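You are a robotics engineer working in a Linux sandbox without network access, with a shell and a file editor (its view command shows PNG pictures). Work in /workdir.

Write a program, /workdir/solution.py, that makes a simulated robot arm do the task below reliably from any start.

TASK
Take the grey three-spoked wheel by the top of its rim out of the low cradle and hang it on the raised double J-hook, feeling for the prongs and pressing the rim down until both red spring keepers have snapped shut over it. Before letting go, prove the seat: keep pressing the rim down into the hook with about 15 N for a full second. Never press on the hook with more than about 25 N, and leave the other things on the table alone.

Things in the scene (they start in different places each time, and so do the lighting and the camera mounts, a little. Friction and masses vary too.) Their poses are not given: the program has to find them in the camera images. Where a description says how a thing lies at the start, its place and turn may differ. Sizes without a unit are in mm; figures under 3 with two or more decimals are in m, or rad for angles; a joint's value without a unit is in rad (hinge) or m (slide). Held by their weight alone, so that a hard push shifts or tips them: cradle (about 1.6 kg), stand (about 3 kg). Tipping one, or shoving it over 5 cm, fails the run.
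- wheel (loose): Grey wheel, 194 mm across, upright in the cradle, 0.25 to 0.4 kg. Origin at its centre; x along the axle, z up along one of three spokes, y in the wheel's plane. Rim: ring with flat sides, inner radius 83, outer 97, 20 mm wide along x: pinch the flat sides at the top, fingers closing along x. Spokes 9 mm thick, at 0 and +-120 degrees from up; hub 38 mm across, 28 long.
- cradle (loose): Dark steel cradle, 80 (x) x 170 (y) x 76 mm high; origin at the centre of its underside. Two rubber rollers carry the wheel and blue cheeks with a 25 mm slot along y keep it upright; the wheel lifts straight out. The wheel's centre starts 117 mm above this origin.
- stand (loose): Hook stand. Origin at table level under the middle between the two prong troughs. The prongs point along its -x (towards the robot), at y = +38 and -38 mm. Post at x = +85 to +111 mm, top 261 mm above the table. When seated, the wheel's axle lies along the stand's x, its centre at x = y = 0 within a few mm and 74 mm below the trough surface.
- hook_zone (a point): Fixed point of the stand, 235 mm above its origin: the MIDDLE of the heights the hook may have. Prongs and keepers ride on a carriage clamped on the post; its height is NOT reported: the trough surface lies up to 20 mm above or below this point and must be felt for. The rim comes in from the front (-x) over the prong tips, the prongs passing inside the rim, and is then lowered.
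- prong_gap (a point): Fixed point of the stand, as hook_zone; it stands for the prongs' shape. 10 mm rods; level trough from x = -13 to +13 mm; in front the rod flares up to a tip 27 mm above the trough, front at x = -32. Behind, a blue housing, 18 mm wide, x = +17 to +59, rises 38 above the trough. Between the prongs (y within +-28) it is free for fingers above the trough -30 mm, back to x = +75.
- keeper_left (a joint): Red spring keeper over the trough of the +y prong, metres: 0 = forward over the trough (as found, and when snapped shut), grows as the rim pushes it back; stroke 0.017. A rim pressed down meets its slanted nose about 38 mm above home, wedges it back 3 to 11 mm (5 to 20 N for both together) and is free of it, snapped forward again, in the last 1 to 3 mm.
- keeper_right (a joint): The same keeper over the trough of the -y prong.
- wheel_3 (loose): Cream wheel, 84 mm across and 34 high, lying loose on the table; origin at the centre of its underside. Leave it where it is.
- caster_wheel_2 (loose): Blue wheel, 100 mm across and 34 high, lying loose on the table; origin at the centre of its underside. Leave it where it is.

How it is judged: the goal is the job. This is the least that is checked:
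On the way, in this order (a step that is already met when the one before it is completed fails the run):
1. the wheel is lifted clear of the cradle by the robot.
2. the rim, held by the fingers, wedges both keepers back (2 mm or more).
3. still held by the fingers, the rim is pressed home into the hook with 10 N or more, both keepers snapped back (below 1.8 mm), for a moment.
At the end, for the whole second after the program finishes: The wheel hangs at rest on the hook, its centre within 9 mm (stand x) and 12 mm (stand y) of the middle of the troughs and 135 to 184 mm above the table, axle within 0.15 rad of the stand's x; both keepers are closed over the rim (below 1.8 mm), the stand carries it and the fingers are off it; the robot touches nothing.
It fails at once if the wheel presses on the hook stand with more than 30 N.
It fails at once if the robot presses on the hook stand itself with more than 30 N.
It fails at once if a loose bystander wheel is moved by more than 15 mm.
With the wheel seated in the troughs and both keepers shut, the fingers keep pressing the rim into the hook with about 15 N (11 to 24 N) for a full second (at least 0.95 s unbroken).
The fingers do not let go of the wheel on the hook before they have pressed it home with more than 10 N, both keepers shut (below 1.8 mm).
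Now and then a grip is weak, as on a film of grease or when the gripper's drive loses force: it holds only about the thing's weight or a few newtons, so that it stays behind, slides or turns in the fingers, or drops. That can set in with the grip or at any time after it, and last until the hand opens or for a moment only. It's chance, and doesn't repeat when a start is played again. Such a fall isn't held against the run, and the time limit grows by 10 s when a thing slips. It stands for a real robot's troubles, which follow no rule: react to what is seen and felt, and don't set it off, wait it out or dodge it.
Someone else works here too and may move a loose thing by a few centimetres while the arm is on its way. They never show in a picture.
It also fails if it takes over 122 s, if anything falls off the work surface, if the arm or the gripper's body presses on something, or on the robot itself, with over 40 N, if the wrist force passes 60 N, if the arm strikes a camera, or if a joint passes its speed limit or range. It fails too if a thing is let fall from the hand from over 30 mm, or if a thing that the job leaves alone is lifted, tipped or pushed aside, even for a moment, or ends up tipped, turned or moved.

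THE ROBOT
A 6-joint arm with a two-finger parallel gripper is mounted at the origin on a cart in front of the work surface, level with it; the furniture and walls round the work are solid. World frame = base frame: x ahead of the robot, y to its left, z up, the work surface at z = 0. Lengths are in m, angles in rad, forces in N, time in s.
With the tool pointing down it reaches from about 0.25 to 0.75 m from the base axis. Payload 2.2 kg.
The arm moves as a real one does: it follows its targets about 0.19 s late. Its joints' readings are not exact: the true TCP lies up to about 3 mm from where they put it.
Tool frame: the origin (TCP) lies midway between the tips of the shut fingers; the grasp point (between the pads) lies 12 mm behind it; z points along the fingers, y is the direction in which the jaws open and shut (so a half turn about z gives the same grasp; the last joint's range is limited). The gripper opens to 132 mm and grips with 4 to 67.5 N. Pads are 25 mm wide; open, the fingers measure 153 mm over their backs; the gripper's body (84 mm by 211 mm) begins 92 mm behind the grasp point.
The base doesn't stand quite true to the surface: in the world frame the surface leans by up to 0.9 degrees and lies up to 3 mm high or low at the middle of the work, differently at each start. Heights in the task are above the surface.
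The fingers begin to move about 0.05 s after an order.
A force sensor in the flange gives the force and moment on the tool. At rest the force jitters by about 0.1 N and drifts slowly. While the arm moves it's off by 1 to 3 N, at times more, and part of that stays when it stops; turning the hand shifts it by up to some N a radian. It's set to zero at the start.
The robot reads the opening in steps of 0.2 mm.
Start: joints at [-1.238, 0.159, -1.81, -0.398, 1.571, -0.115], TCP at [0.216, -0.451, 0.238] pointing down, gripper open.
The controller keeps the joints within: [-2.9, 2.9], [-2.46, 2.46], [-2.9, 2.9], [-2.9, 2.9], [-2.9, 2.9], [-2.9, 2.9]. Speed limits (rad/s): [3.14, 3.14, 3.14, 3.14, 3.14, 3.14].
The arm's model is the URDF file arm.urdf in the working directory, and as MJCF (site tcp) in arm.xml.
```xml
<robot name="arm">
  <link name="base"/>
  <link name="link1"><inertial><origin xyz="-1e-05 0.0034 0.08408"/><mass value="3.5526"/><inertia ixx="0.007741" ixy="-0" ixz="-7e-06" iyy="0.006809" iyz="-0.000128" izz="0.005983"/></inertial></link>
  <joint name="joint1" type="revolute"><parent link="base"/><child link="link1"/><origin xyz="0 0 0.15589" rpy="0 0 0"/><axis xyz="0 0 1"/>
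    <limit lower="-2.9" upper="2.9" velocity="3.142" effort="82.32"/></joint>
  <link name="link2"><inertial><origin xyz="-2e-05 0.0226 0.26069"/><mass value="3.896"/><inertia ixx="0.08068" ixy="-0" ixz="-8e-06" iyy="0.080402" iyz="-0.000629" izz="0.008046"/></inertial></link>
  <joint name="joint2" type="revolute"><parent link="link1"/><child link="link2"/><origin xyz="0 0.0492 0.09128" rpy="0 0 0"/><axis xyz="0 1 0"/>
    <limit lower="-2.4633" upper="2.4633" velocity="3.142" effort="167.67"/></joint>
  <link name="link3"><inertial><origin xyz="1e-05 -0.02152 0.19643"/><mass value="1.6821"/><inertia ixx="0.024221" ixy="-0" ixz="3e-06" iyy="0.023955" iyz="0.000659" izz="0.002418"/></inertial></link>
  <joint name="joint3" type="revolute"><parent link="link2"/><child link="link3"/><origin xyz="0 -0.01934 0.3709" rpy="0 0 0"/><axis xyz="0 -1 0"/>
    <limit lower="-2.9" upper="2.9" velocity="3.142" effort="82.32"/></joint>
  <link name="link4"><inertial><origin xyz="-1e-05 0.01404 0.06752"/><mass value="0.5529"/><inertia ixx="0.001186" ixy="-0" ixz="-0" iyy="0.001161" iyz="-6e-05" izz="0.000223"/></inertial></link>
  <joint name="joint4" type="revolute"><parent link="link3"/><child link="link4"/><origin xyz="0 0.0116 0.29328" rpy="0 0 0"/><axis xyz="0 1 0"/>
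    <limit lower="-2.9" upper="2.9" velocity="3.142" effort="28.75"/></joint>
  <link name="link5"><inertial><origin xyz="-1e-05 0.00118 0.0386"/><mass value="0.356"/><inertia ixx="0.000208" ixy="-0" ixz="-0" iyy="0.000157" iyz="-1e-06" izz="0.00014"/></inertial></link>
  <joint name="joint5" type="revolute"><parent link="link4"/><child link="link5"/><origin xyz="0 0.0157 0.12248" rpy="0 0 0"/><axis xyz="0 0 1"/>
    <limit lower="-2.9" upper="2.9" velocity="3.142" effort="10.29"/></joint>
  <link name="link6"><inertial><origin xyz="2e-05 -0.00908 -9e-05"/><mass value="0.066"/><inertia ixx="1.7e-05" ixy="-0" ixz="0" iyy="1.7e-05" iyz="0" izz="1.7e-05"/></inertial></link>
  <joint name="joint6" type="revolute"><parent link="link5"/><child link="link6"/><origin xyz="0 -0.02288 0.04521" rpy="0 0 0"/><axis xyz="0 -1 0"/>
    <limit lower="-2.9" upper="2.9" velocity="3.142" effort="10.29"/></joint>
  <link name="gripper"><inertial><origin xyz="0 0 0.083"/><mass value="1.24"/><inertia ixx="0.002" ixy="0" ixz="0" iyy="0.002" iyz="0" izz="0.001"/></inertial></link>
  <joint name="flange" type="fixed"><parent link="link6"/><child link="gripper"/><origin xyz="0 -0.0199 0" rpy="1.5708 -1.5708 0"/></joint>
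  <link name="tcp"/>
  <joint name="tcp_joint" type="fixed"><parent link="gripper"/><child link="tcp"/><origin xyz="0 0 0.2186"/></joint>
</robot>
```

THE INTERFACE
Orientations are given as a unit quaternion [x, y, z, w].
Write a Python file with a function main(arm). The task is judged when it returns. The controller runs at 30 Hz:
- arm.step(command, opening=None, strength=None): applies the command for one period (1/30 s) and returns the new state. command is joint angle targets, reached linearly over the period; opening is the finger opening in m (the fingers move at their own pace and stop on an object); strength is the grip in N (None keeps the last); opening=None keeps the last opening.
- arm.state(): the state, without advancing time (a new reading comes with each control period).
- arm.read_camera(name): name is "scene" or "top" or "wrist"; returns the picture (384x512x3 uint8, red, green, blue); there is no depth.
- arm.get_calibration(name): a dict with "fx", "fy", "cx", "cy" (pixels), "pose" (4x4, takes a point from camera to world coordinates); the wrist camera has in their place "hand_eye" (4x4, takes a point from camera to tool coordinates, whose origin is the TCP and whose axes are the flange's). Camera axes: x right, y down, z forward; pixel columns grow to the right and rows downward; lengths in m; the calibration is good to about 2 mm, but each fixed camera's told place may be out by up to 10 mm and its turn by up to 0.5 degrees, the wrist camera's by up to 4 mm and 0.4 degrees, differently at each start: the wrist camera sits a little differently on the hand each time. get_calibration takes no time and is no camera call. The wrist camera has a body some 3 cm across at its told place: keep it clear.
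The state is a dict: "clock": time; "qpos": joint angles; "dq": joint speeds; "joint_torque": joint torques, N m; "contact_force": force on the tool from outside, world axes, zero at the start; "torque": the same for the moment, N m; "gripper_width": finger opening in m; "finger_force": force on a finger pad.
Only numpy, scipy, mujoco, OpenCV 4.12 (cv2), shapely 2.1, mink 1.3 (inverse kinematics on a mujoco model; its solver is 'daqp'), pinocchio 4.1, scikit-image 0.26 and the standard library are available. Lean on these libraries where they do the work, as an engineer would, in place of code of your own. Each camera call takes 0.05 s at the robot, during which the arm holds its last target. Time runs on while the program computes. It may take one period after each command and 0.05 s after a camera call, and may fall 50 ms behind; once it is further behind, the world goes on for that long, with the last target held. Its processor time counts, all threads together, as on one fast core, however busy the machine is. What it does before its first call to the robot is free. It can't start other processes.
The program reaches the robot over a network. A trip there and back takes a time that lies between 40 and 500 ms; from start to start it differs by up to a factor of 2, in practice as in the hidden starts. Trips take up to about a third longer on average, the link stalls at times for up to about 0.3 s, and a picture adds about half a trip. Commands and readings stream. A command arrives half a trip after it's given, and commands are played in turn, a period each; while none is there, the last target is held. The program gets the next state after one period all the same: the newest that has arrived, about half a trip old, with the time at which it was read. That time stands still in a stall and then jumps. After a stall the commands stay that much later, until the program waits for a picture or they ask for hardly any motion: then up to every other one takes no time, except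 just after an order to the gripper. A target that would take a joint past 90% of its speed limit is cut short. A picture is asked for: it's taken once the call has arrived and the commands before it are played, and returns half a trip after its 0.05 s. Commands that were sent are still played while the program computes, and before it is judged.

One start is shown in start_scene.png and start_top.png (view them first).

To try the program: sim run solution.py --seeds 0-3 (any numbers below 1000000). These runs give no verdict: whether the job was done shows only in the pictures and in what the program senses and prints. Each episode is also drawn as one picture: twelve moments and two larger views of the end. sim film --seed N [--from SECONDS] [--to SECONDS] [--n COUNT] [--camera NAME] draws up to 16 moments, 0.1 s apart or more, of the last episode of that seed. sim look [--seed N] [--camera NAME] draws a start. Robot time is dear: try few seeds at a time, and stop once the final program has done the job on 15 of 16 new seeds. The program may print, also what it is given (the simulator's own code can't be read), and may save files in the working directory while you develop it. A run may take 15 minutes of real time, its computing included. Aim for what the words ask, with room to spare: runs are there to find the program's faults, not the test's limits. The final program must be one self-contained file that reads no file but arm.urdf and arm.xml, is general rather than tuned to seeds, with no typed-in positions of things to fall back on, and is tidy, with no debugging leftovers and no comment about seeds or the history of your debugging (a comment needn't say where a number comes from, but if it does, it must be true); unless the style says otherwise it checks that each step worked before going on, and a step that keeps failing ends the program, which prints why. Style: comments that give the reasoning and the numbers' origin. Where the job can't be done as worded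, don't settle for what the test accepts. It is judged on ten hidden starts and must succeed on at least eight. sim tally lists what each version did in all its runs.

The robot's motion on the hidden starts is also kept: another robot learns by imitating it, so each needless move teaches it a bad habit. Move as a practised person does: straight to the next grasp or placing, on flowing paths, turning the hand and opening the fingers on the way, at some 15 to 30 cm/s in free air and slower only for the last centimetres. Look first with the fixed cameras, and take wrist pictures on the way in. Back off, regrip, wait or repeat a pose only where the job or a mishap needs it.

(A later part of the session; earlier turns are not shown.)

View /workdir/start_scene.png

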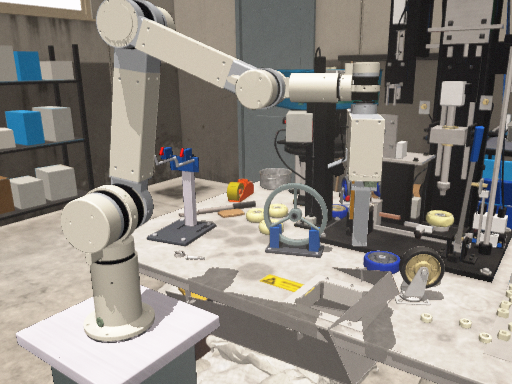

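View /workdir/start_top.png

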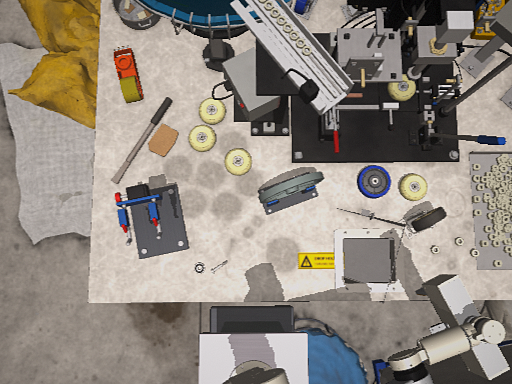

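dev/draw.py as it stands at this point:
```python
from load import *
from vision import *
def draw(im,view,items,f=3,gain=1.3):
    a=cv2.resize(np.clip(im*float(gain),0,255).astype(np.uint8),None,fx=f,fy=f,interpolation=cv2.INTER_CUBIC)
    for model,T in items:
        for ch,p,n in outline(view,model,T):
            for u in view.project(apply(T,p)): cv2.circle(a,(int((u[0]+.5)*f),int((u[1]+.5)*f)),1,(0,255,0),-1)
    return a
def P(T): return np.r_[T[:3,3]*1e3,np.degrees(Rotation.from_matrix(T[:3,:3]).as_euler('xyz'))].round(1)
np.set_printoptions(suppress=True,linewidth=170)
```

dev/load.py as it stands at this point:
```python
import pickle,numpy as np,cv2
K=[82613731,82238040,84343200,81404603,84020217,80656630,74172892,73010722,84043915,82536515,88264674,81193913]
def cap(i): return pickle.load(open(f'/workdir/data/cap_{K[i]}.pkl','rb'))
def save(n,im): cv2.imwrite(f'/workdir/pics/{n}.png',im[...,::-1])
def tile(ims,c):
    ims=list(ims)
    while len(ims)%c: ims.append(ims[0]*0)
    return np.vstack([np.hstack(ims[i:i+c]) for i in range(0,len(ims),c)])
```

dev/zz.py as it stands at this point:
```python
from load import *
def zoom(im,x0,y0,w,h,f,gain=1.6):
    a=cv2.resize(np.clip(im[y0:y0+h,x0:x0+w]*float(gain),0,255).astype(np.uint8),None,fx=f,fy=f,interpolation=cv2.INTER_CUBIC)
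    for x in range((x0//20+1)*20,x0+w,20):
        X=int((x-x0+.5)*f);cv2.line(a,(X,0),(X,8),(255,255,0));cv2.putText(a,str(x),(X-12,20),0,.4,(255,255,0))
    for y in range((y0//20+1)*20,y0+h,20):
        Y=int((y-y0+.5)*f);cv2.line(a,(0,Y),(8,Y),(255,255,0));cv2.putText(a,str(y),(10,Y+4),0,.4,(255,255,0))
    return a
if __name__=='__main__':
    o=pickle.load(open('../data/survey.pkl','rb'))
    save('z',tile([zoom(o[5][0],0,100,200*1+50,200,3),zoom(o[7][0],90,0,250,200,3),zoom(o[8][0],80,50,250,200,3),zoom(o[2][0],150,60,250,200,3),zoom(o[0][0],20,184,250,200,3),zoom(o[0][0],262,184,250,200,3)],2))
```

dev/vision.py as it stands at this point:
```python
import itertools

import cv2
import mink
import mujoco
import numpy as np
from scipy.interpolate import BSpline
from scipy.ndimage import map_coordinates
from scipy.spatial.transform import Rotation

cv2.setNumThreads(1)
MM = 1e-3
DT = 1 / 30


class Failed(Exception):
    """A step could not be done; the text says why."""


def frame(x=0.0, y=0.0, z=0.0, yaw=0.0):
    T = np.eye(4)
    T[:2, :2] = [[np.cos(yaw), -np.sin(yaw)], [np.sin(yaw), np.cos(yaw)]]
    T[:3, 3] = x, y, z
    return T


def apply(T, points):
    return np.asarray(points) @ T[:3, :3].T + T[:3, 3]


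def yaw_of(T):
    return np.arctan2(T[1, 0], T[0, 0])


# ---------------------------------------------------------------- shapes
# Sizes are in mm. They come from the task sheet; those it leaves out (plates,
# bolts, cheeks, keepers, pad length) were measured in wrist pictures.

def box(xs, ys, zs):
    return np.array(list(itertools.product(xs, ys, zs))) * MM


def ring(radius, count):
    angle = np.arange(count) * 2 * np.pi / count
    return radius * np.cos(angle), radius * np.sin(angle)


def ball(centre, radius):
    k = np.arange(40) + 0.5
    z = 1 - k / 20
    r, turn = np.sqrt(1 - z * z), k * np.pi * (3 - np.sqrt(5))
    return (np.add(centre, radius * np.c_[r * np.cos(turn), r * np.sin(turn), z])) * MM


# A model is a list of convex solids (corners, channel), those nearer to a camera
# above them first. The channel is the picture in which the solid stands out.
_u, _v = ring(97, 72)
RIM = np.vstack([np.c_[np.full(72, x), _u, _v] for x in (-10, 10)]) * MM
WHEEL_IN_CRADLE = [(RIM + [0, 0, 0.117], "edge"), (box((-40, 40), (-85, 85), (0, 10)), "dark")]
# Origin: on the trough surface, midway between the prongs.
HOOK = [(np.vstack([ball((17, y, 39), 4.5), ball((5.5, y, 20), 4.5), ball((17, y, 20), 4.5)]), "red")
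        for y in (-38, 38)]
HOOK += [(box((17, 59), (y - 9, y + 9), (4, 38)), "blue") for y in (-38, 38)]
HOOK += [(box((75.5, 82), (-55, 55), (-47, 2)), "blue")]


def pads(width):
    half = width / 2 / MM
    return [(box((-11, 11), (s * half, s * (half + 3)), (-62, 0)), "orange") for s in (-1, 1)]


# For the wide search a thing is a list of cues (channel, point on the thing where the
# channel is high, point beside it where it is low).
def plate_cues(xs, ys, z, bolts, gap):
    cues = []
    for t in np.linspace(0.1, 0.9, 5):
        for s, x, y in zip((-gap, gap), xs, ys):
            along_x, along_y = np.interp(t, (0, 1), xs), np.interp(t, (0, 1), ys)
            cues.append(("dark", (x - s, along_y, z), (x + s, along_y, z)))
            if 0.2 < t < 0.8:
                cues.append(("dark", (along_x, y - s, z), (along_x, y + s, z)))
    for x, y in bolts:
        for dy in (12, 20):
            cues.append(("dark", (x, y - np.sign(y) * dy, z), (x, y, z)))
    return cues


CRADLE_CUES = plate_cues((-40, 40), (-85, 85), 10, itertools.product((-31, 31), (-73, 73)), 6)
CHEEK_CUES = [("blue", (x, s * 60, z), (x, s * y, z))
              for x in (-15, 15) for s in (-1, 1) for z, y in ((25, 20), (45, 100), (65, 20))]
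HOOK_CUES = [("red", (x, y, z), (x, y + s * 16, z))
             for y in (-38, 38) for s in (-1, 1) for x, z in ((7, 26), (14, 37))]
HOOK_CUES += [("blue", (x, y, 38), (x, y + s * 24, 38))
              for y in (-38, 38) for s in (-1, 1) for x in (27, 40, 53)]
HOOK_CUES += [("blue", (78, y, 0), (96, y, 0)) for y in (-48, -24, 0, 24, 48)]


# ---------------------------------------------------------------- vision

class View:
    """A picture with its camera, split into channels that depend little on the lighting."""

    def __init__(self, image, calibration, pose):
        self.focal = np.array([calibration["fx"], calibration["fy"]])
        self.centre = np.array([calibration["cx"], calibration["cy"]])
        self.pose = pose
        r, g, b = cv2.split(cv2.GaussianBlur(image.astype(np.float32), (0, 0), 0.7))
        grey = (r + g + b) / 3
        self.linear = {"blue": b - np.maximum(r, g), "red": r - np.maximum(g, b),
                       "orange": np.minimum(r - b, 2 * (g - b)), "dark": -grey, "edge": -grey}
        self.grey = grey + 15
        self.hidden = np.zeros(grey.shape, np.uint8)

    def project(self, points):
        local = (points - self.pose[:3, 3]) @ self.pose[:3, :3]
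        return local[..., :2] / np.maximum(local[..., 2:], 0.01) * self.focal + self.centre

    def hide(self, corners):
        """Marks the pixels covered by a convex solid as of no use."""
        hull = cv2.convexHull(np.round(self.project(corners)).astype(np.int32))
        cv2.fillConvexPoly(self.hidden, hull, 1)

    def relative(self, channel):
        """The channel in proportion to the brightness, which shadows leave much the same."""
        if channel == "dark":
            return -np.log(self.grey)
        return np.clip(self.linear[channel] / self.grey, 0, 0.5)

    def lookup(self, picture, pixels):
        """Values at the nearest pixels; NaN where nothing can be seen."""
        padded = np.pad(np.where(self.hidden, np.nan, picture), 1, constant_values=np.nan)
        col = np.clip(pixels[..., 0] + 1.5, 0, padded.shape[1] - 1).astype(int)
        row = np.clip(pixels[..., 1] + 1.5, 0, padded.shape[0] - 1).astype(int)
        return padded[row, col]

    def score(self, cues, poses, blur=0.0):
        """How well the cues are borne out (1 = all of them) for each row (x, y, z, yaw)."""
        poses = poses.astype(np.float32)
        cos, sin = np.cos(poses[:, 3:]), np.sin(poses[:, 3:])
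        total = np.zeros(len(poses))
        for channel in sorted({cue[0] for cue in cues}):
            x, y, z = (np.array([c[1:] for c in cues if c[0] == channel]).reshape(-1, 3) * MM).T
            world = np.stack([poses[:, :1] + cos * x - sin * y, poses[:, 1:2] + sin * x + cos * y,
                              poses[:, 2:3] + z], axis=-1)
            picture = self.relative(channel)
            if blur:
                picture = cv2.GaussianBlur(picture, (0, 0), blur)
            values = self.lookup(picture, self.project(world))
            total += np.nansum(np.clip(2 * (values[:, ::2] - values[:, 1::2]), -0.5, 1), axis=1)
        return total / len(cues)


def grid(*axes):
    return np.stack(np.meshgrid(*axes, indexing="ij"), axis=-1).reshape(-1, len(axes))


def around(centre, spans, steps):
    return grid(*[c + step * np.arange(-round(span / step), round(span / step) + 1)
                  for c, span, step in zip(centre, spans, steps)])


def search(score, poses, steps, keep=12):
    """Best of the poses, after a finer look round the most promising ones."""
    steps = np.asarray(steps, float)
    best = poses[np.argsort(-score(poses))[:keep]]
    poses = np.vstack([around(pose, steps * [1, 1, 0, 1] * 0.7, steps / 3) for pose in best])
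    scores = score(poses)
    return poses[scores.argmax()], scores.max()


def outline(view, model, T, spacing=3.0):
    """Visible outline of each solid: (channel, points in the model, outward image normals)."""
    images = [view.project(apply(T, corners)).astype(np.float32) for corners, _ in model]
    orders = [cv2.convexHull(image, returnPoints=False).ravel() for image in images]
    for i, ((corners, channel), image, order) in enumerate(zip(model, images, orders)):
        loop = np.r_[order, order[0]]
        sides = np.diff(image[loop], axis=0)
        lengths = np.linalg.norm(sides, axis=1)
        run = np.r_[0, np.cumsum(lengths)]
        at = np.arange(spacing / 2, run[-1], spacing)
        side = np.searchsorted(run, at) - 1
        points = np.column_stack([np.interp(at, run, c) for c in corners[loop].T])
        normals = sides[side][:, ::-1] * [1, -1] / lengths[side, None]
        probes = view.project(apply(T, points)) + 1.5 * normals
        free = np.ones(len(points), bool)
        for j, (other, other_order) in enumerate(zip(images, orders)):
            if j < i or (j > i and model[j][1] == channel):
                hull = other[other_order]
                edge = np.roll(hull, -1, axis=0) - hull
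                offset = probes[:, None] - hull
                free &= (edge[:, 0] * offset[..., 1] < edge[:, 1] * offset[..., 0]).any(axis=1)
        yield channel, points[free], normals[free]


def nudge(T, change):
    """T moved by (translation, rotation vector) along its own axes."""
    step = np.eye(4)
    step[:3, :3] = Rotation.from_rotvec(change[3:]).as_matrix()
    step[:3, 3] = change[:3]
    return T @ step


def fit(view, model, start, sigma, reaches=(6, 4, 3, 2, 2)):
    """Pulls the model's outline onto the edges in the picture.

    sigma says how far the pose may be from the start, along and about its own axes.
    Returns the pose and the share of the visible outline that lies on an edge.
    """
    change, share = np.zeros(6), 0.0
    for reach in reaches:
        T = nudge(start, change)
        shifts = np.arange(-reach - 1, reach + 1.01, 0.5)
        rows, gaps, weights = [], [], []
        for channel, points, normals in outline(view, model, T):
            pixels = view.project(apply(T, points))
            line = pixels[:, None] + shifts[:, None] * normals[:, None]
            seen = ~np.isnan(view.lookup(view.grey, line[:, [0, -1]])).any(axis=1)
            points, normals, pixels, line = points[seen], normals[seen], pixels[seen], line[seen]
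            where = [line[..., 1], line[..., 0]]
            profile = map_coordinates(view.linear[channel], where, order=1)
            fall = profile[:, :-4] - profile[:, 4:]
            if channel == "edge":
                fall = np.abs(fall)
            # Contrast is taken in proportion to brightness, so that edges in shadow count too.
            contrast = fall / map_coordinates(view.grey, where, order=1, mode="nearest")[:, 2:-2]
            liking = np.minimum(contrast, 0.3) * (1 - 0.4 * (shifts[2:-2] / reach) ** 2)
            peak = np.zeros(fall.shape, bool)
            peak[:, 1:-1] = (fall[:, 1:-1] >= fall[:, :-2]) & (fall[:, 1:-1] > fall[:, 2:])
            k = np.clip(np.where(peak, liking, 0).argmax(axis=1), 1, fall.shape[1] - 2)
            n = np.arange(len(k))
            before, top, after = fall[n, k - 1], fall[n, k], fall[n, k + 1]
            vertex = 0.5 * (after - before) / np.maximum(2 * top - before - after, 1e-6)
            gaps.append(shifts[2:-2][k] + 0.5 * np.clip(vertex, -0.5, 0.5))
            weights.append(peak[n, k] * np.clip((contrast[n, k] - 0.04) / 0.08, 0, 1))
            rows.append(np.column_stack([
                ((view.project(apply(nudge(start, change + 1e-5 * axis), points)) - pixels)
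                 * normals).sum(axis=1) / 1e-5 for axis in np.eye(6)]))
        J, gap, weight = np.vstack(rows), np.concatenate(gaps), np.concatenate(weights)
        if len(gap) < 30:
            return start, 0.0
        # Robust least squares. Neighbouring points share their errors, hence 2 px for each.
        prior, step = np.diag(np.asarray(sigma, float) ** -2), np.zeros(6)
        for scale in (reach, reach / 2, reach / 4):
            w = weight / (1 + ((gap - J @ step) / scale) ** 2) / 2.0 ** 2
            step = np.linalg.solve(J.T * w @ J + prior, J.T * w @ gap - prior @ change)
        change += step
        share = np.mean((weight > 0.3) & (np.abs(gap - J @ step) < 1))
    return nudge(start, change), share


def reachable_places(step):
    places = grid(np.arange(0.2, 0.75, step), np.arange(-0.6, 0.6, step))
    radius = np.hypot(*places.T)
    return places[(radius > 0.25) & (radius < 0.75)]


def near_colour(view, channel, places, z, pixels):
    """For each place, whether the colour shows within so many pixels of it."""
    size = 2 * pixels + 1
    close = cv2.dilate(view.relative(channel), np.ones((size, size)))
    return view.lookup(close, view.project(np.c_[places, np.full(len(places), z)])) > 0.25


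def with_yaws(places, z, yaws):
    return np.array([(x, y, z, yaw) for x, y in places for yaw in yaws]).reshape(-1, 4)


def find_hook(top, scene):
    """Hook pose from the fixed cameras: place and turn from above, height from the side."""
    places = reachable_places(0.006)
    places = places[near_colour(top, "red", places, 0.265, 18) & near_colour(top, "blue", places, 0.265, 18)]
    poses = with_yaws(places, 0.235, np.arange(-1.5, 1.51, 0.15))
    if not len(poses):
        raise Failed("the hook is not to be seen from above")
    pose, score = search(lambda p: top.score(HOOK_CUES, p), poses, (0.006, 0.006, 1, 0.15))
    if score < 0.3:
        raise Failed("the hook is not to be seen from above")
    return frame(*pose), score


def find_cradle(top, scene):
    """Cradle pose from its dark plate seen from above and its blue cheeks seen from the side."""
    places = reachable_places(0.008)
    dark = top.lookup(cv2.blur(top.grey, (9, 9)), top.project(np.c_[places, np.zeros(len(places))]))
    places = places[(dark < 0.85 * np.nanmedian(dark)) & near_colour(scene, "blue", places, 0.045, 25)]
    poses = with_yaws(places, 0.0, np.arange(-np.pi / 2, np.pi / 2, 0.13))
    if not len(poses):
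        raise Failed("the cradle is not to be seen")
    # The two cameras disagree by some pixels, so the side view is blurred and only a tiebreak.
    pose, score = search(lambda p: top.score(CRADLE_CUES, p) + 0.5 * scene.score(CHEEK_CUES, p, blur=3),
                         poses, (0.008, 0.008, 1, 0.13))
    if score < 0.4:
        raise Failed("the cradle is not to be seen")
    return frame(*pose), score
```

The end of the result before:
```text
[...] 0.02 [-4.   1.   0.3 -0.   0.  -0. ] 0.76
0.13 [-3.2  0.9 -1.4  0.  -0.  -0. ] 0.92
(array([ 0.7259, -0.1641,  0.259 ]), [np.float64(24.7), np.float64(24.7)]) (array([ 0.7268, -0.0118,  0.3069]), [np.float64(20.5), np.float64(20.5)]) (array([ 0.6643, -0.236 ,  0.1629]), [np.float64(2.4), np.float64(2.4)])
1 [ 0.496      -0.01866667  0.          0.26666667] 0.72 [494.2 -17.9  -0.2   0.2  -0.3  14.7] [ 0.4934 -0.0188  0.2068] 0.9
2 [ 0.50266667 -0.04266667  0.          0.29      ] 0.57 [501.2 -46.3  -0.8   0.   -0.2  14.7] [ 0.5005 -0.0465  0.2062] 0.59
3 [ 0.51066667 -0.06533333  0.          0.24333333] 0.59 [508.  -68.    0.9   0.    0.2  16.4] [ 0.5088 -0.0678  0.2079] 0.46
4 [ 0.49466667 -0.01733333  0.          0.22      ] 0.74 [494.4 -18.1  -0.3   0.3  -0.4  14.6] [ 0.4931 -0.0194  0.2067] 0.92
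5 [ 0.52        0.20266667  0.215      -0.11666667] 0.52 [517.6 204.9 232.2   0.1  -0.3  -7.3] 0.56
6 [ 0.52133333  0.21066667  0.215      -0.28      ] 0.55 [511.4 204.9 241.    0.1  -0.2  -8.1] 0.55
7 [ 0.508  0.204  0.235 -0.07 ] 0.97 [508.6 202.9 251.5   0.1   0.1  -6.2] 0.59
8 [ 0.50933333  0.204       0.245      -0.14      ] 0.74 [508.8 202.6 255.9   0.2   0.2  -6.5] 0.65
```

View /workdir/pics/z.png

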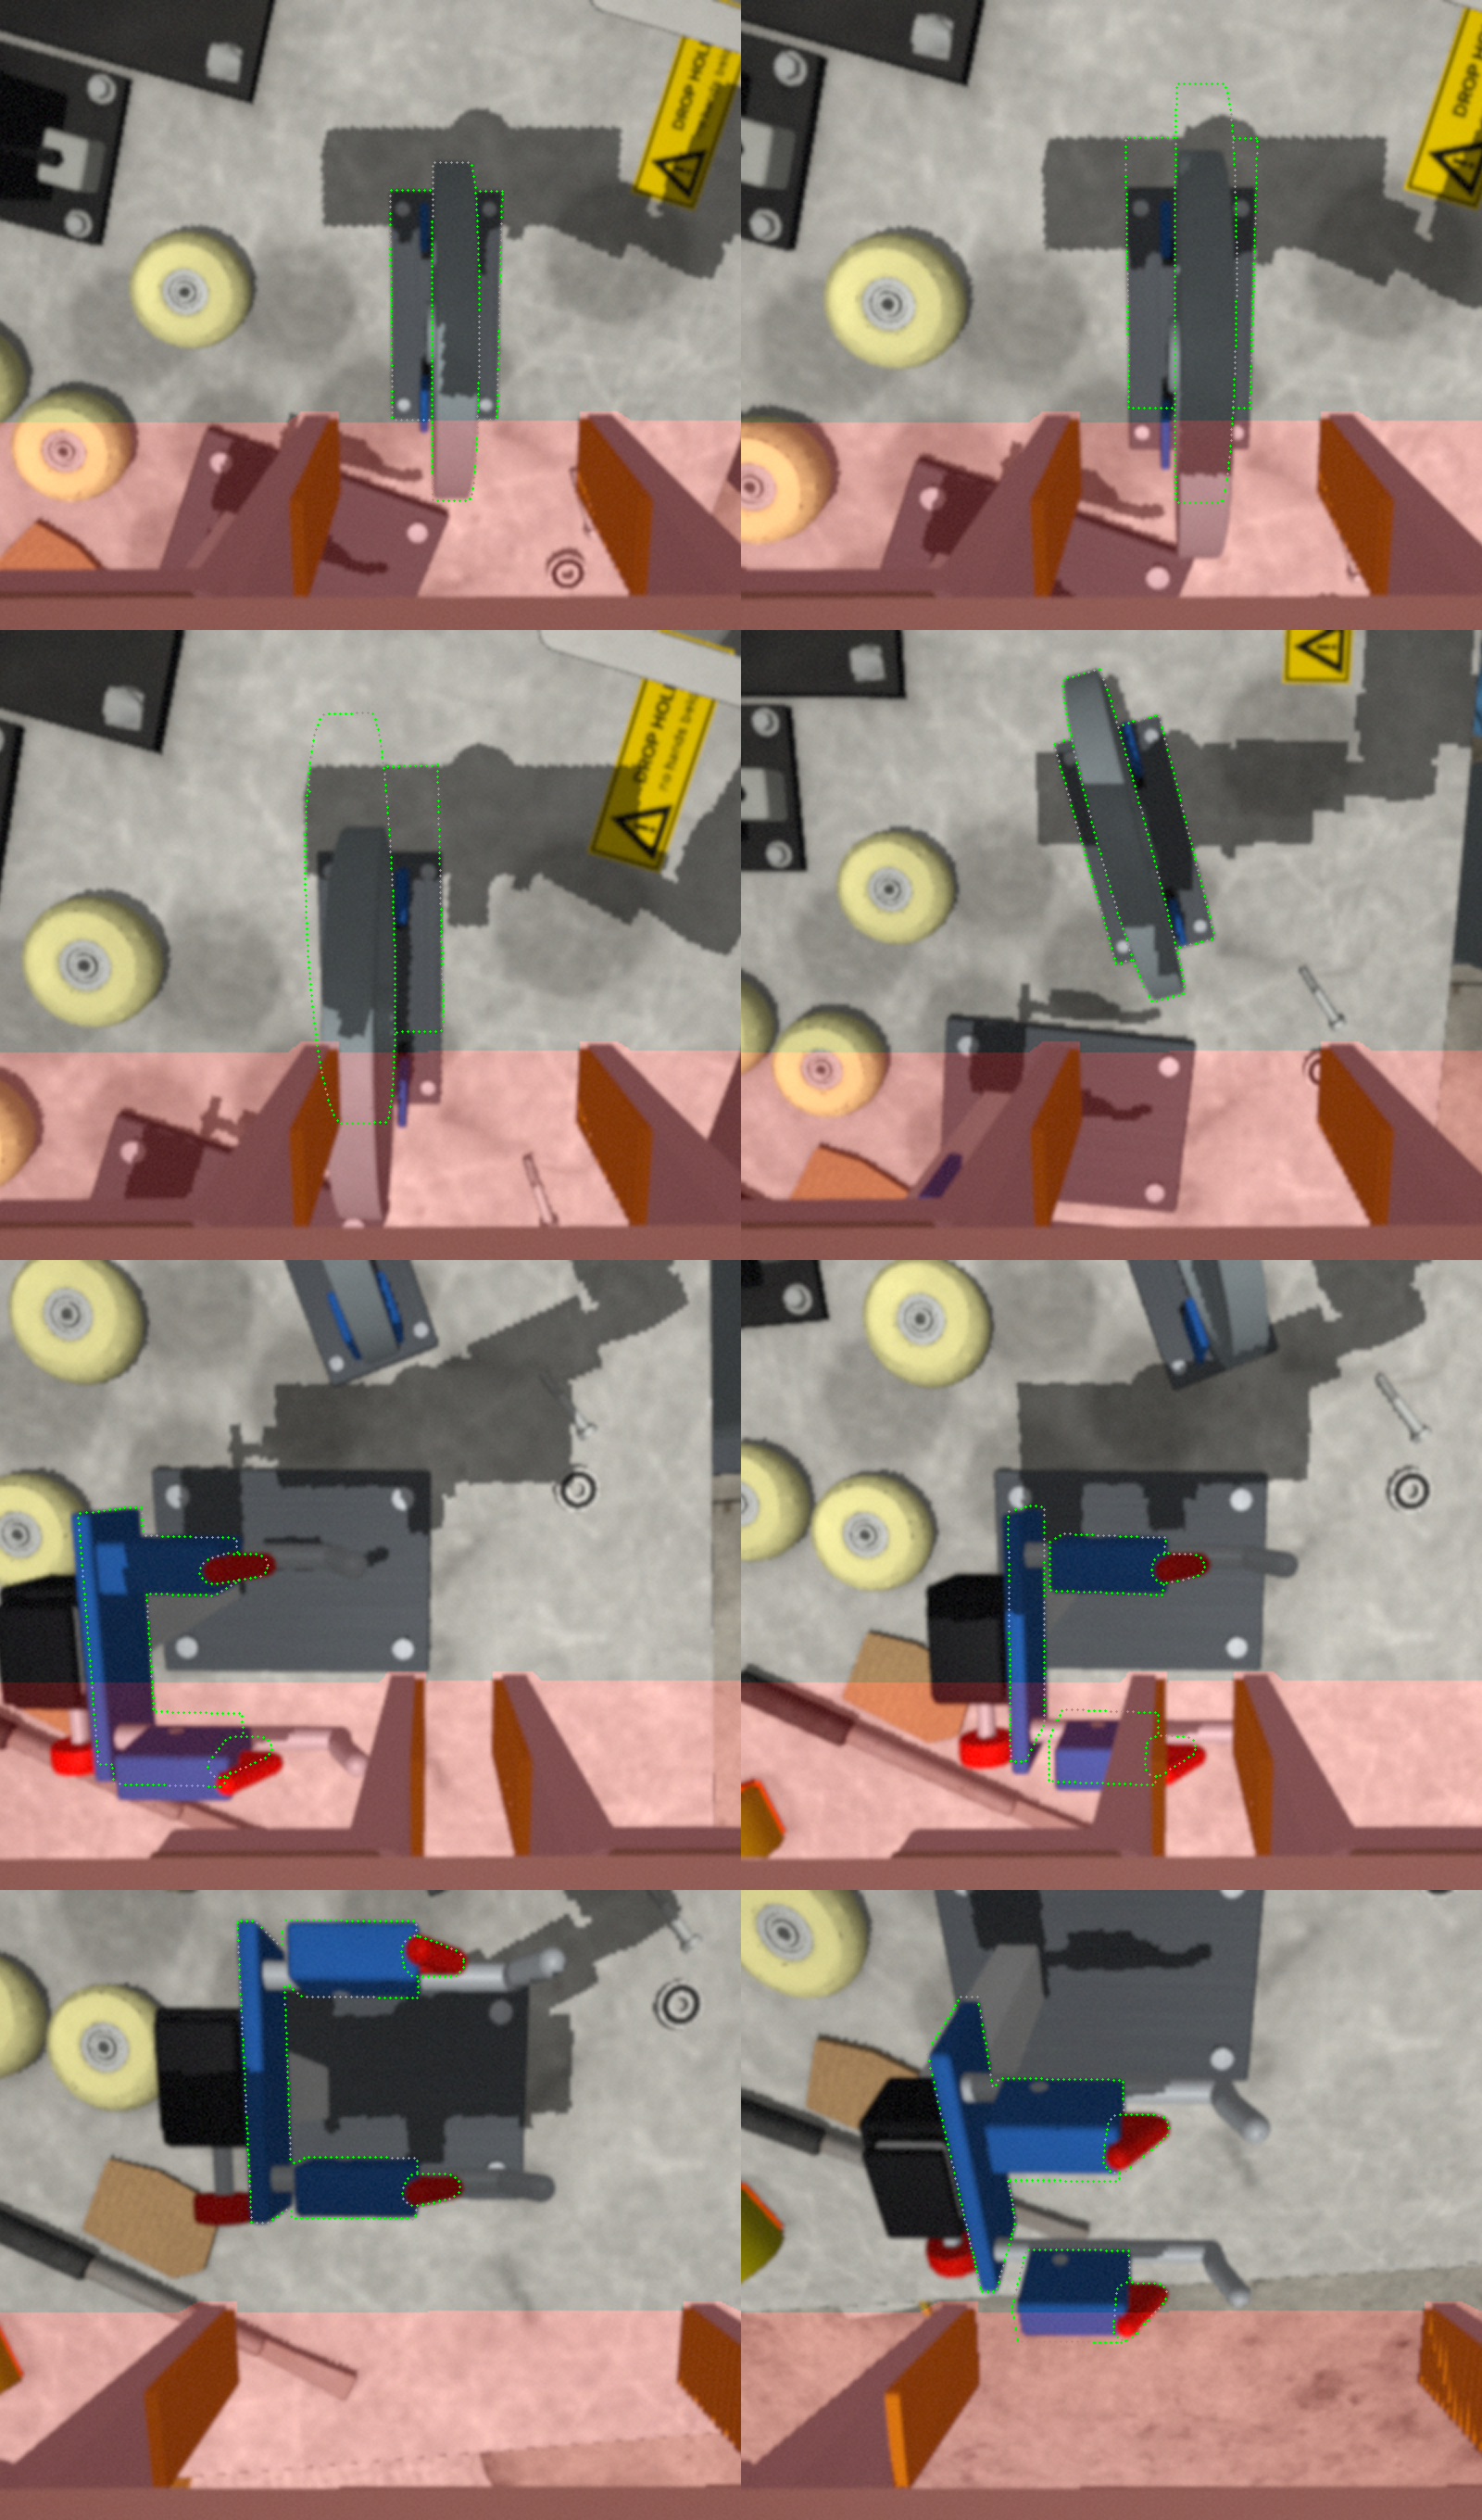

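```bash
cd /workdir/dev; sed -i 's/(-62, 0)), "orange")/(-59, -1)), "orange")/' vision.py
cat > t5.py <<'E'
from draw import *
import vision
o=pickle.load(open('../data/survey.pkl','rb'))
c=o[1][2];w=View(o[1][0],c,c['hand_eye']);w.hidden[295:]=1
T,s=fit(w,pads(.07),np.eye(4),[.003]*3+[.004]*3,(12,8,4,2,2));HE=np.linalg.inv(T)@c['hand_eye']
for i in range(12):
    d=cap(i);w=View(d['wrist'],c,c['hand_eye']);w.hidden[295:]=1
    T,s=fit(w,pads(.1322),np.eye(4),[.003]*3+[.004]*3,(12,8,4,2,2));w.pose=np.linalg.inv(T)@c['hand_eye']
    g=cv2.GaussianBlur(d['wrist'].astype(float),(0,0),1)[280:340,200:340].mean(1);e=280+np.abs(np.diff(g,axis=0)).sum(1).argmax()
    print(e,[round(w.project(np.array([.042,0,z]))[1]) for z in(-.155,-.152,-.149)],round(s,2),P(T))
V=[]
for i,op in enumerate([.132,.07,.07,.07,.07,.02,.02,.13,.13]):
    v=View(o[i][0],c,o[i][1]@HE);h=op*500;v.hidden[312:]=1
    for s in(-1,1): v.hide(apply(o[i][1],np.vstack([box((-13,13),(s*h,s*(h+11)),(0,)),box((-13,13),(s*h,s*(h+26)),(-104,))])))
    V.append(v)
def hook(p):
    m=[(np.vstack([ball((p[0],y,p[1]),p[2]),ball((p[3],y,p[4]),p[2]),ball((p[0],y,p[4]),p[2])]),'red') for y in(-38,38)]
    m+=[(box((38-p[5],38+p[5]),(y-p[6],y+p[6]),(p[7],p[8])),'blue') for y in(-38,38)]
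    return m+[(box((p[9],p[10]),(-p[11],p[11]),(p[12],p[13])),'blue')]
from scipy.optimize import least_squares
p=np.array([17,39,4.5,5.5,20,21,9,4,38,75.5,82,55,-47,2.]);T0=frame(.5088,.2028,.255,-.112)
import shapely
# contour points of colour edges, found from the current model, then fitted with the sizes free
def targets(m,T,v):
    out=[]
    for k,(ch,pts,n) in enumerate(outline(v,m,T,2)):
        px=v.project(apply(T,pts));sh=np.arange(-5,5.01,.25);line=px[:,None]+sh[:,None]*n[:,None]
        pr=map_coordinates(v.linear[ch],[line[...,1],line[...,0]],order=3);f=pr[:,:-4]-pr[:,4:];j=f.argmax(1)
        ok=(f.max(1)>6)&~np.isnan(v.lookup(v.grey,line[:,[0,-1]])).any(1)
        out.append((px+sh[2:-2][j][:,None]*n)[ok])
    return out
x=np.r_[p,np.zeros(24)]
for it in range(3):
    Ts=lambda x:[nudge(nudge(T0,x[14:20]*1e-3),np.r_[x[20+3*k:23+3*k]*1e-3,0,0,0]) for k in range(4)]
    tg=[targets(hook(x),T,v) for T,v in zip(Ts(x),V[5:])]
    def res(x):
        r=[]
        for T,v,t in zip(Ts(x),V[5:],tg):
            for (cs,_),u in zip(hook(x),t):
                H=shapely.convex_hull(shapely.multipoints(v.project(apply(T,cs))))
                r.append(shapely.distance(H.boundary,shapely.points(u))*np.where(shapely.contains_xy(H,*u.T),-1,1))
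        return np.r_[np.concatenate(r),x[20:]*3,(x[8]-38)*30,(x[:14]-p)*.1]
    s=least_squares(res,x,loss='cauchy',f_scale=.5,diff_step=None,max_nfev=25);x=s.x
    print(x.round(1),np.median(np.abs(s.fun)))
ims=[]
for i in range(5,9):
    T,s=fit(V[i],hook(x),frame(.512,.2,.245,-.08),[.005,.005,.015,.008,.008,.05],(8,6,4,3,2,2));print(P(T),s)
    ims.append(draw(o[i][0],V[i],[(hook(x),T)],3)[:960,100:1000])
save('z',tile(ims,2))
E
OMP_NUM_THREADS=1 python3 t5.py
```

View /workdir/pics/z.png

```text
321 [350, 336, 323] 0.99 [-3.1  0.7 -1.5  0.1 -0.  -0. ]
317 [344, 330, 318] 1.0 [-2.5 -3.  -1.1  0.  -0.  -0. ]
321 [347, 334, 322] 0.99 [-3.8  0.3 -0.  -0.   0.   0.2]
313 [335, 322, 310] 1.0 [-0.8 -0.3 -2.1  0.  -0.   0. ]
299 [310, 299, 289] 1.0 [ 0.  -0.3  2.3  0.  -0.  -0.1]
295 [302, 291, 281] 1.0 [ 1.9  0.7  0.8 -0.  -0.   0.2]
317 [345, 331, 318] 1.0 [-1.2  0.8 -3.5  0.1 -0.   0. ]
312 [335, 321, 309] 1.0 [-1.2 -1.3 -1.5 -0.  -0.  -0.1]
316 [341, 327, 315] 1.0 [-2.  -1.6 -1.5 -0.1 -0.   0.2]
314 [333, 320, 308] 0.99 [-0.8  1.4 -1.7 -0.   0.   0.1]
314 [335, 323, 312] 1.0 [-3.1 -2.9  1.5  0.1 -0.  -0. ]
319 [345, 332, 320] 1.0 [-4.   1.   0.7 -0.  -0.   0.1]
[ 17.   41.1   4.1   5.4  22.6  20.2   8.5   6.   38.   76.8  83.1  54.2 -41.9   5.7  -1.    0.2  -2.4  12.   18.5   1.7  -0.1  -0.2  -0.    0.1   0.    0.4  -0.7   0.1
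  -1.1   0.    0.    0.5   0.    0.    0.    0.    0.    0. ] 0.22211759227168051
[ 16.8  41.1   4.1   5.4  22.5  20.2   8.5   6.   38.   77.   83.3  54.3 -41.8   5.6  -1.    0.2  -2.   12.8  22.3   2.2  -0.2  -0.3  -0.1   0.1  -0.    0.   -0.7   0.1
  -1.5   0.1   0.    0.1   0.    0.    0.    0.    0.    0. ] 0.24253449591315715
[ 16.8  41.1   4.1   5.4  22.6  20.2   8.5   6.1  38.   77.   83.3  54.3 -41.9   5.6  -1.    0.2  -2.1  12.8  21.6   2.1  -0.2  -0.3  -0.1   0.1  -0.    0.   -0.7   0.1
  -1.6   0.1   0.    0.1   0.    0.    0.    0.    0.    0. ] 0.24640669170508103
[507.7 202.8 252.    0.4   0.7  -6.3] 0.9428571428571428
[507.9 202.9 252.2   0.2   0.7  -6.2] 0.9069767441860465
[507.1 203.1 251.    0.4   0.8  -6.2] 0.8952702702702703
[507.9 203.2 252.5   0.6   0.7  -6.3] 0.8759124087591241
```

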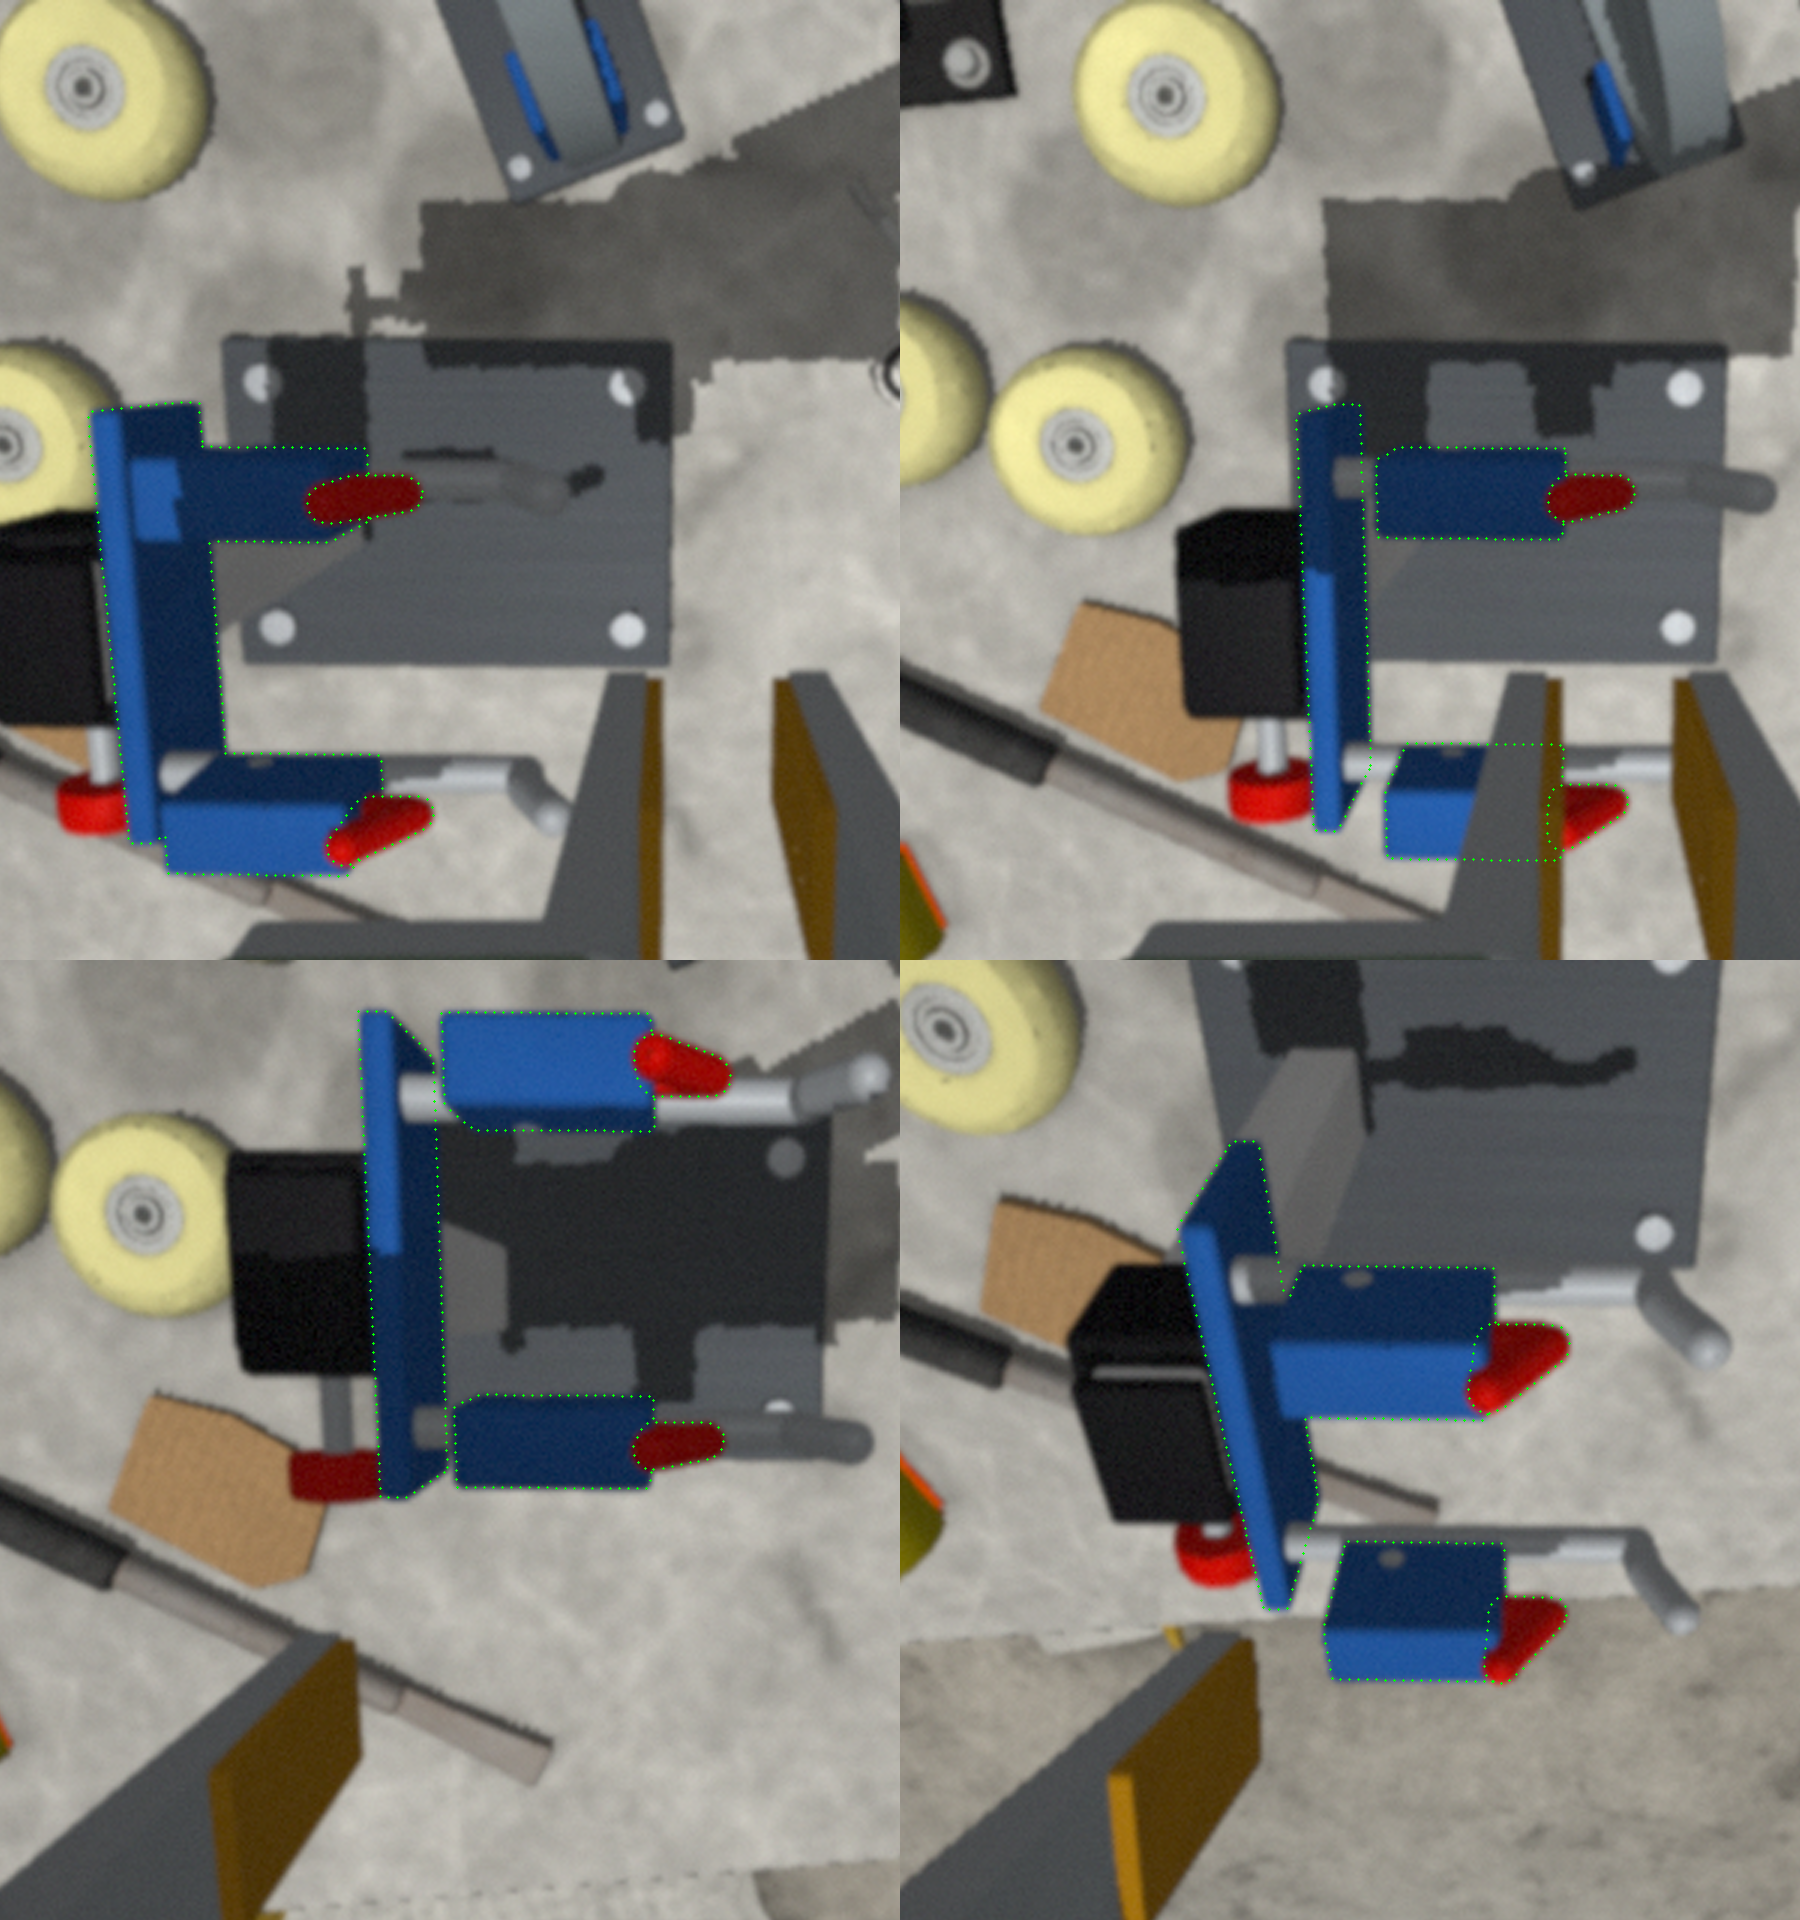

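```bash
cd /workdir/dev; python3 - <<'E'
s=open('vision.py').read()
s=s.replace('ball((17, y, 39), 4.5), ball((5.5, y, 20), 4.5), ball((17, y, 20), 4.5)','ball((16.8, y, 41), 4.1), ball((5.4, y, 22.6), 4.1), ball((16.8, y, 22.6), 4.1)')
s=s.replace('box((17, 59), (y - 9, y + 9), (4, 38))','box((17.8, 58.2), (y - 8.5, y + 8.5), (6, 38))').replace('box((75.5, 82), (-55, 55), (-47, 2))','box((77, 83.3), (-54.3, 54.3), (-42, 5.6))')
s=s.replace('((7, 26), (14, 37))','((7, 26), (15, 39))').replace('(78, y, 0), (96, y, 0)','(80, y, 5), (98, y, 5)')
s=s.replace('from scipy.interpolate import BSpline\n','')
open('vision.py','w').write(s)
E
cat > robot.py <<'E'


# ---------------------------------------------------------------- the arm

# Fingers down, closing along the x axis of a frame, the wrist camera on its -y side.
DOWN = np.array([[0, -1, 0, 0], [-1, 0, 0, 0], [0, 0, -1, 0], [0, 0, 0, 1.0]])


class Robot:
    """The arm with the hand pointing down: a pose is (x, y, z of the TCP, yaw of the jaws)."""

    def __init__(self, arm):
        model = mujoco.MjModel.from_xml_path("arm.xml")
        self.solver, self.reader = mink.Configuration(model), mink.Configuration(model)
        self.task = mink.FrameTask("tcp", "site", position_cost=1.0, orientation_cost=0.3)
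        self.limits = [mink.ConfigurationLimit(model)]
        self.arm = arm
        self.state = arm.state()
        self.solver.update(self.state["qpos"])
        self.target = self.pose()
        self.lens = arm.get_calibration("wrist")
        self.hand_eye = None

    def tool(self):
        self.reader.update(self.state["qpos"])
        return self.reader.get_transform_frame_to_world("tcp", "site").as_matrix()

    def pose(self):
        T = self.tool() @ DOWN.T
        return np.r_[T[:3, 3], yaw_of(T)]

    def step(self, pose=None, opening=None, strength=None):
        if pose is not None:
            self.target = np.array(pose)
            self.task.set_target(mink.SE3.from_matrix(frame(*pose) @ DOWN))
            for _ in range(3):
                velocity = mink.solve_ik(self.solver, [self.task], DT, "daqp", 1e-9, limits=self.limits)
                self.solver.integrate_inplace(velocity, DT)
            if np.linalg.norm(self.task.compute_error(self.solver)[:3]) > 2 * MM:
                raise Failed("a pose is out of the arm's reach")
        self.state = self.arm.step(self.solver.q, opening, strength)

    def hold(self, seconds):
        for _ in range(round(seconds / DT)):
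            self.step()

    def path(self, legs, blend=0.5):
        """Poses, one per period, along legs (pose, speed), corners and ends rounded over `blend` s."""
        poses, times = [self.target], [0.0]
        for pose, speed in legs:
            change = pose - poses[-1]
            times.append(times[-1] + max(np.linalg.norm(change[:3]) / speed, abs(change[3]) / 1.0, 1e-3))
            poses.append(pose)
        window = np.hanning(round(blend / DT) + 2)[1:-1]
        at = np.arange(2 - len(window), times[-1] / DT + len(window)) * DT
        return np.column_stack([np.convolve(np.interp(at, times, column), window / window.sum(), "valid")
                                for column in np.transpose(poses)])

    def fixed_view(self, name):
        calibration = self.arm.get_calibration(name)
        view = View(self.arm.read_camera(name), calibration, calibration["pose"])
        self.state = self.arm.state()
        return view

    def wrist_view(self):
        self.hold(0.2)
        image = self.arm.read_camera("wrist")
        self.state = self.arm.state()
        width = self.state["gripper_width"]
        if self.hand_eye is None:
            view = View(image, self.lens, self.lens["hand_eye"])
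            view.hidden[295:] = 1
            shift, share = fit(view, pads(width), np.eye(4), [3 * MM] * 3 + [0.004] * 3, (12, 8, 4, 2, 2))
            if share < 0.5:
                raise Failed("the finger pads are not to be seen in the wrist camera")
            self.hand_eye = np.linalg.inv(shift) @ self.lens["hand_eye"]
        tool = self.tool()
        view = View(image, self.lens, tool @ self.hand_eye)
        half = width / 2 / MM
        view.hide(apply(tool, box((-26, 26), (-106, 106), (-150, -118))))
        for s in (-1, 1):
            view.hide(apply(tool, np.vstack([box((-13, 13), (s * half, s * (half + 11)), (0,)),
                                             box((-13, 13), (s * half, s * (half + 26)), (-104,))])))
        return view
E
cat > exp1.py <<'E'

import pickle
def at(T,x=0,y=0,z=0): return np.r_[apply(frame(*T[:3,3],yaw_of(T)),np.array([x,y,z])*MM),yaw_of(T)]
def main(arm):
    r=Robot(arm);log=[];pics=[]
    st=r.step
    def step(*a,**k):
        st(*a,**k);log.append((r.target.copy(),r.pose(),r.state))
    r.step=step
    rc=arm.read_camera
    top,scene=r.fixed_view('top'),r.fixed_view('scene')
    H,_=find_hook(top,scene);C,_=find_cradle(top,scene)
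    hov=at(C,0,0,265);via=(hov+r.target)/2;via[2]=.29
    for p in r.path([(via,.28),(hov,.28)]): r.step(p,.075)
    v=r.wrist_view();s=(.004,.004,1,.07)
    p,sc=search(lambda p:v.score(CRADLE_CUES,p),around((*C[:3,3],yaw_of(C)),(.06,.06,0,.28),s),s)
    C2,sh=fit(v,WHEEL_IN_CRADLE,frame(*p),[.005,.005,.004,.008,.015,.05]);print(C[:3,3],C2[:3,3],sc,sh)
    g=np.r_[apply(C2,[0,0,.207]),yaw_of(C2)];g[:2]+=0;g[2]-=.02
    for p in r.path([(g+[0,0,.04,0],.15),(g,.1)],.4): r.step(p)
    r.step(None,0,50);r.hold(1.2);print(r.state)
    look=at(H,-100,5,100);up=g+[0,0,.085,0]
    for p in r.path([(up,.2),(at(H,-115,-110,90),.25),(look,.25)]): r.step(p)
    v=r.wrist_view();s=(.004,.004,.01,.07);im=arm.read_camera('wrist');im2=arm.read_camera('scene')
    p,sc=search(lambda p:v.score(HOOK_CUES,p),around((*H[:3,3],yaw_of(H)),(.05,.05,.02,.21),s),s)
    H2,sh=fit(v,HOOK,frame(*p),[.005,.005,.015,.008,.008,.05],(8,6,4,3,2,2));print(H[:3,3],H2[:3,3],sc,sh)
    home=-74+70
    for p in r.path([(at(H2,-55,0,home+48),.15),(at(H2,-1,0,home+48),.1),(at(H2,-1,0,home+40),.05)],.4): r.step(p)
    r.hold(.7);f0=r.state['contact_force'].copy();n0=len(log);home=at(H2,-1,0,home)
    while True:
        h=r.target[2]-home[2];f=(r.state['contact_force']-f0)[2]
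        if f>20 or h<-.015 or (h<.002 and f>14):break
        r.step(r.target-[0,0,DT*(.01 if h>.008 else .002),0])
    r.hold(2);im3=arm.read_camera('wrist')
    for p in r.path([(r.target+[0,0,.001,0],1)],.1): r.step(p)
    r.hold(1.5)
    for p in r.path([(r.target+[.001,0,0,0],1)],.1): r.step(p)
    r.hold(1.5)
    for p in r.path([(r.target+[0,.001,0,0],1)],.1): r.step(p)
    r.hold(1.5)
    r.step(None,.05);r.hold(1)
    for p in r.path([(r.target+[0,0,.06,0],.15)]): r.step(p)
    im4=arm.read_camera('wrist')
    pickle.dump((log,n0,home,f0,[im,im2,im3,im4],v.hidden),open('/workdir/data/exp1.pkl','wb'))
E
cat vision.py robot.py exp1.py > e1.py; cd ..; sim run dev/e1.py --seeds 0
cd dev; cat > p1.py <<'E'
from load import *
import matplotlib;matplotlib.use('Agg');import matplotlib.pyplot as plt
log,n0,home,f0,ims,hid=pickle.load(open('../data/exp1.pkl','rb'))
t=np.array([l[2]['clock'] for l in log]);F=np.array([l[2]['contact_force'] for l in log]);c=np.array([l[0] for l in log]);m=np.array([l[1] for l in log])
f,a=plt.subplots(3,2,figsize=(18,13));a=a.ravel()
a[0].plot(t,F);a[1].plot(t[n0:],F[n0:]-f0);a[2].plot(t,[l[2]['gripper_width']*1e3 for l in log],t,[l[2]['finger_force'] for l in log]);a[3].plot(t[n0:],1e3*(m-home)[n0:,:3],t[n0:],1e3*(c-home)[n0:,:3],':');a[3].set_ylim(-8,12)
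a[4].plot(1e3*(m-home)[n0:,2],(F-f0)[n0:]);a[5].plot(t,[l[2]['torque'] for l in log])
for x in a:x.grid()
plt.tight_layout();plt.savefig('../pics/p.png');ims[0][hid>0,0]+=40;save('z',tile(ims,2))
E
python3 p1.py
```

```text
seed 0: ran (32.24 s, 0.35 s of it while the program computed)
  peaks (forces smoothed over 0.04 s; joint_speed as a share of its limit): {'wrist_N': 18.98, 'joint_speed': 0.31}
  printed:
    [ 0.49866667 -0.01866667  0.        ] [ 0.49523744 -0.01703229 -0.00187808] 0.7570959726969401 0.9064748201438849
    {'clock': 6.2333, 'qpos': array([-0.15229631,  0.2174193 , -1.94094279, -0.58929909,  1.57077794,
            1.16143325]), 'dq': array([ 0.00077149, -0.00011238,  0.00030974,  0.00355436,  0.00261902,
           -0.00046649]), 'joint_torque': array([-0.33341067, -3.0271548 ,  4.12732218, -3.86529156, -0.02115868,
           -0.69542165]), 'contact_force': array([ 0.57660648, -0.0398514 ,  5.35229043]), 'torque': array([ 0.01010998,  0.16122516, -0.00057539]), 'finger_force': 49.99373495578766, 'gripper_width': 0.019596}
    [0.516 0.208 0.235] [0.50823751 0.20426375 0.25274686] 0.9047092437744141 0.9414225941422594
seed 0 drawn, picture: /workdir/pics/film_14_0.png
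1 run
Traceback (most recent call last):
  File "/workdir/dev/p1.py", line 2, in <module>
    import matplotlib;matplotlib.use('Agg');import matplotlib.pyplot as plt
    ^^^^^^^^^^^^^^^^^
ModuleNotFoundError: No module named 'matplotlib'
```

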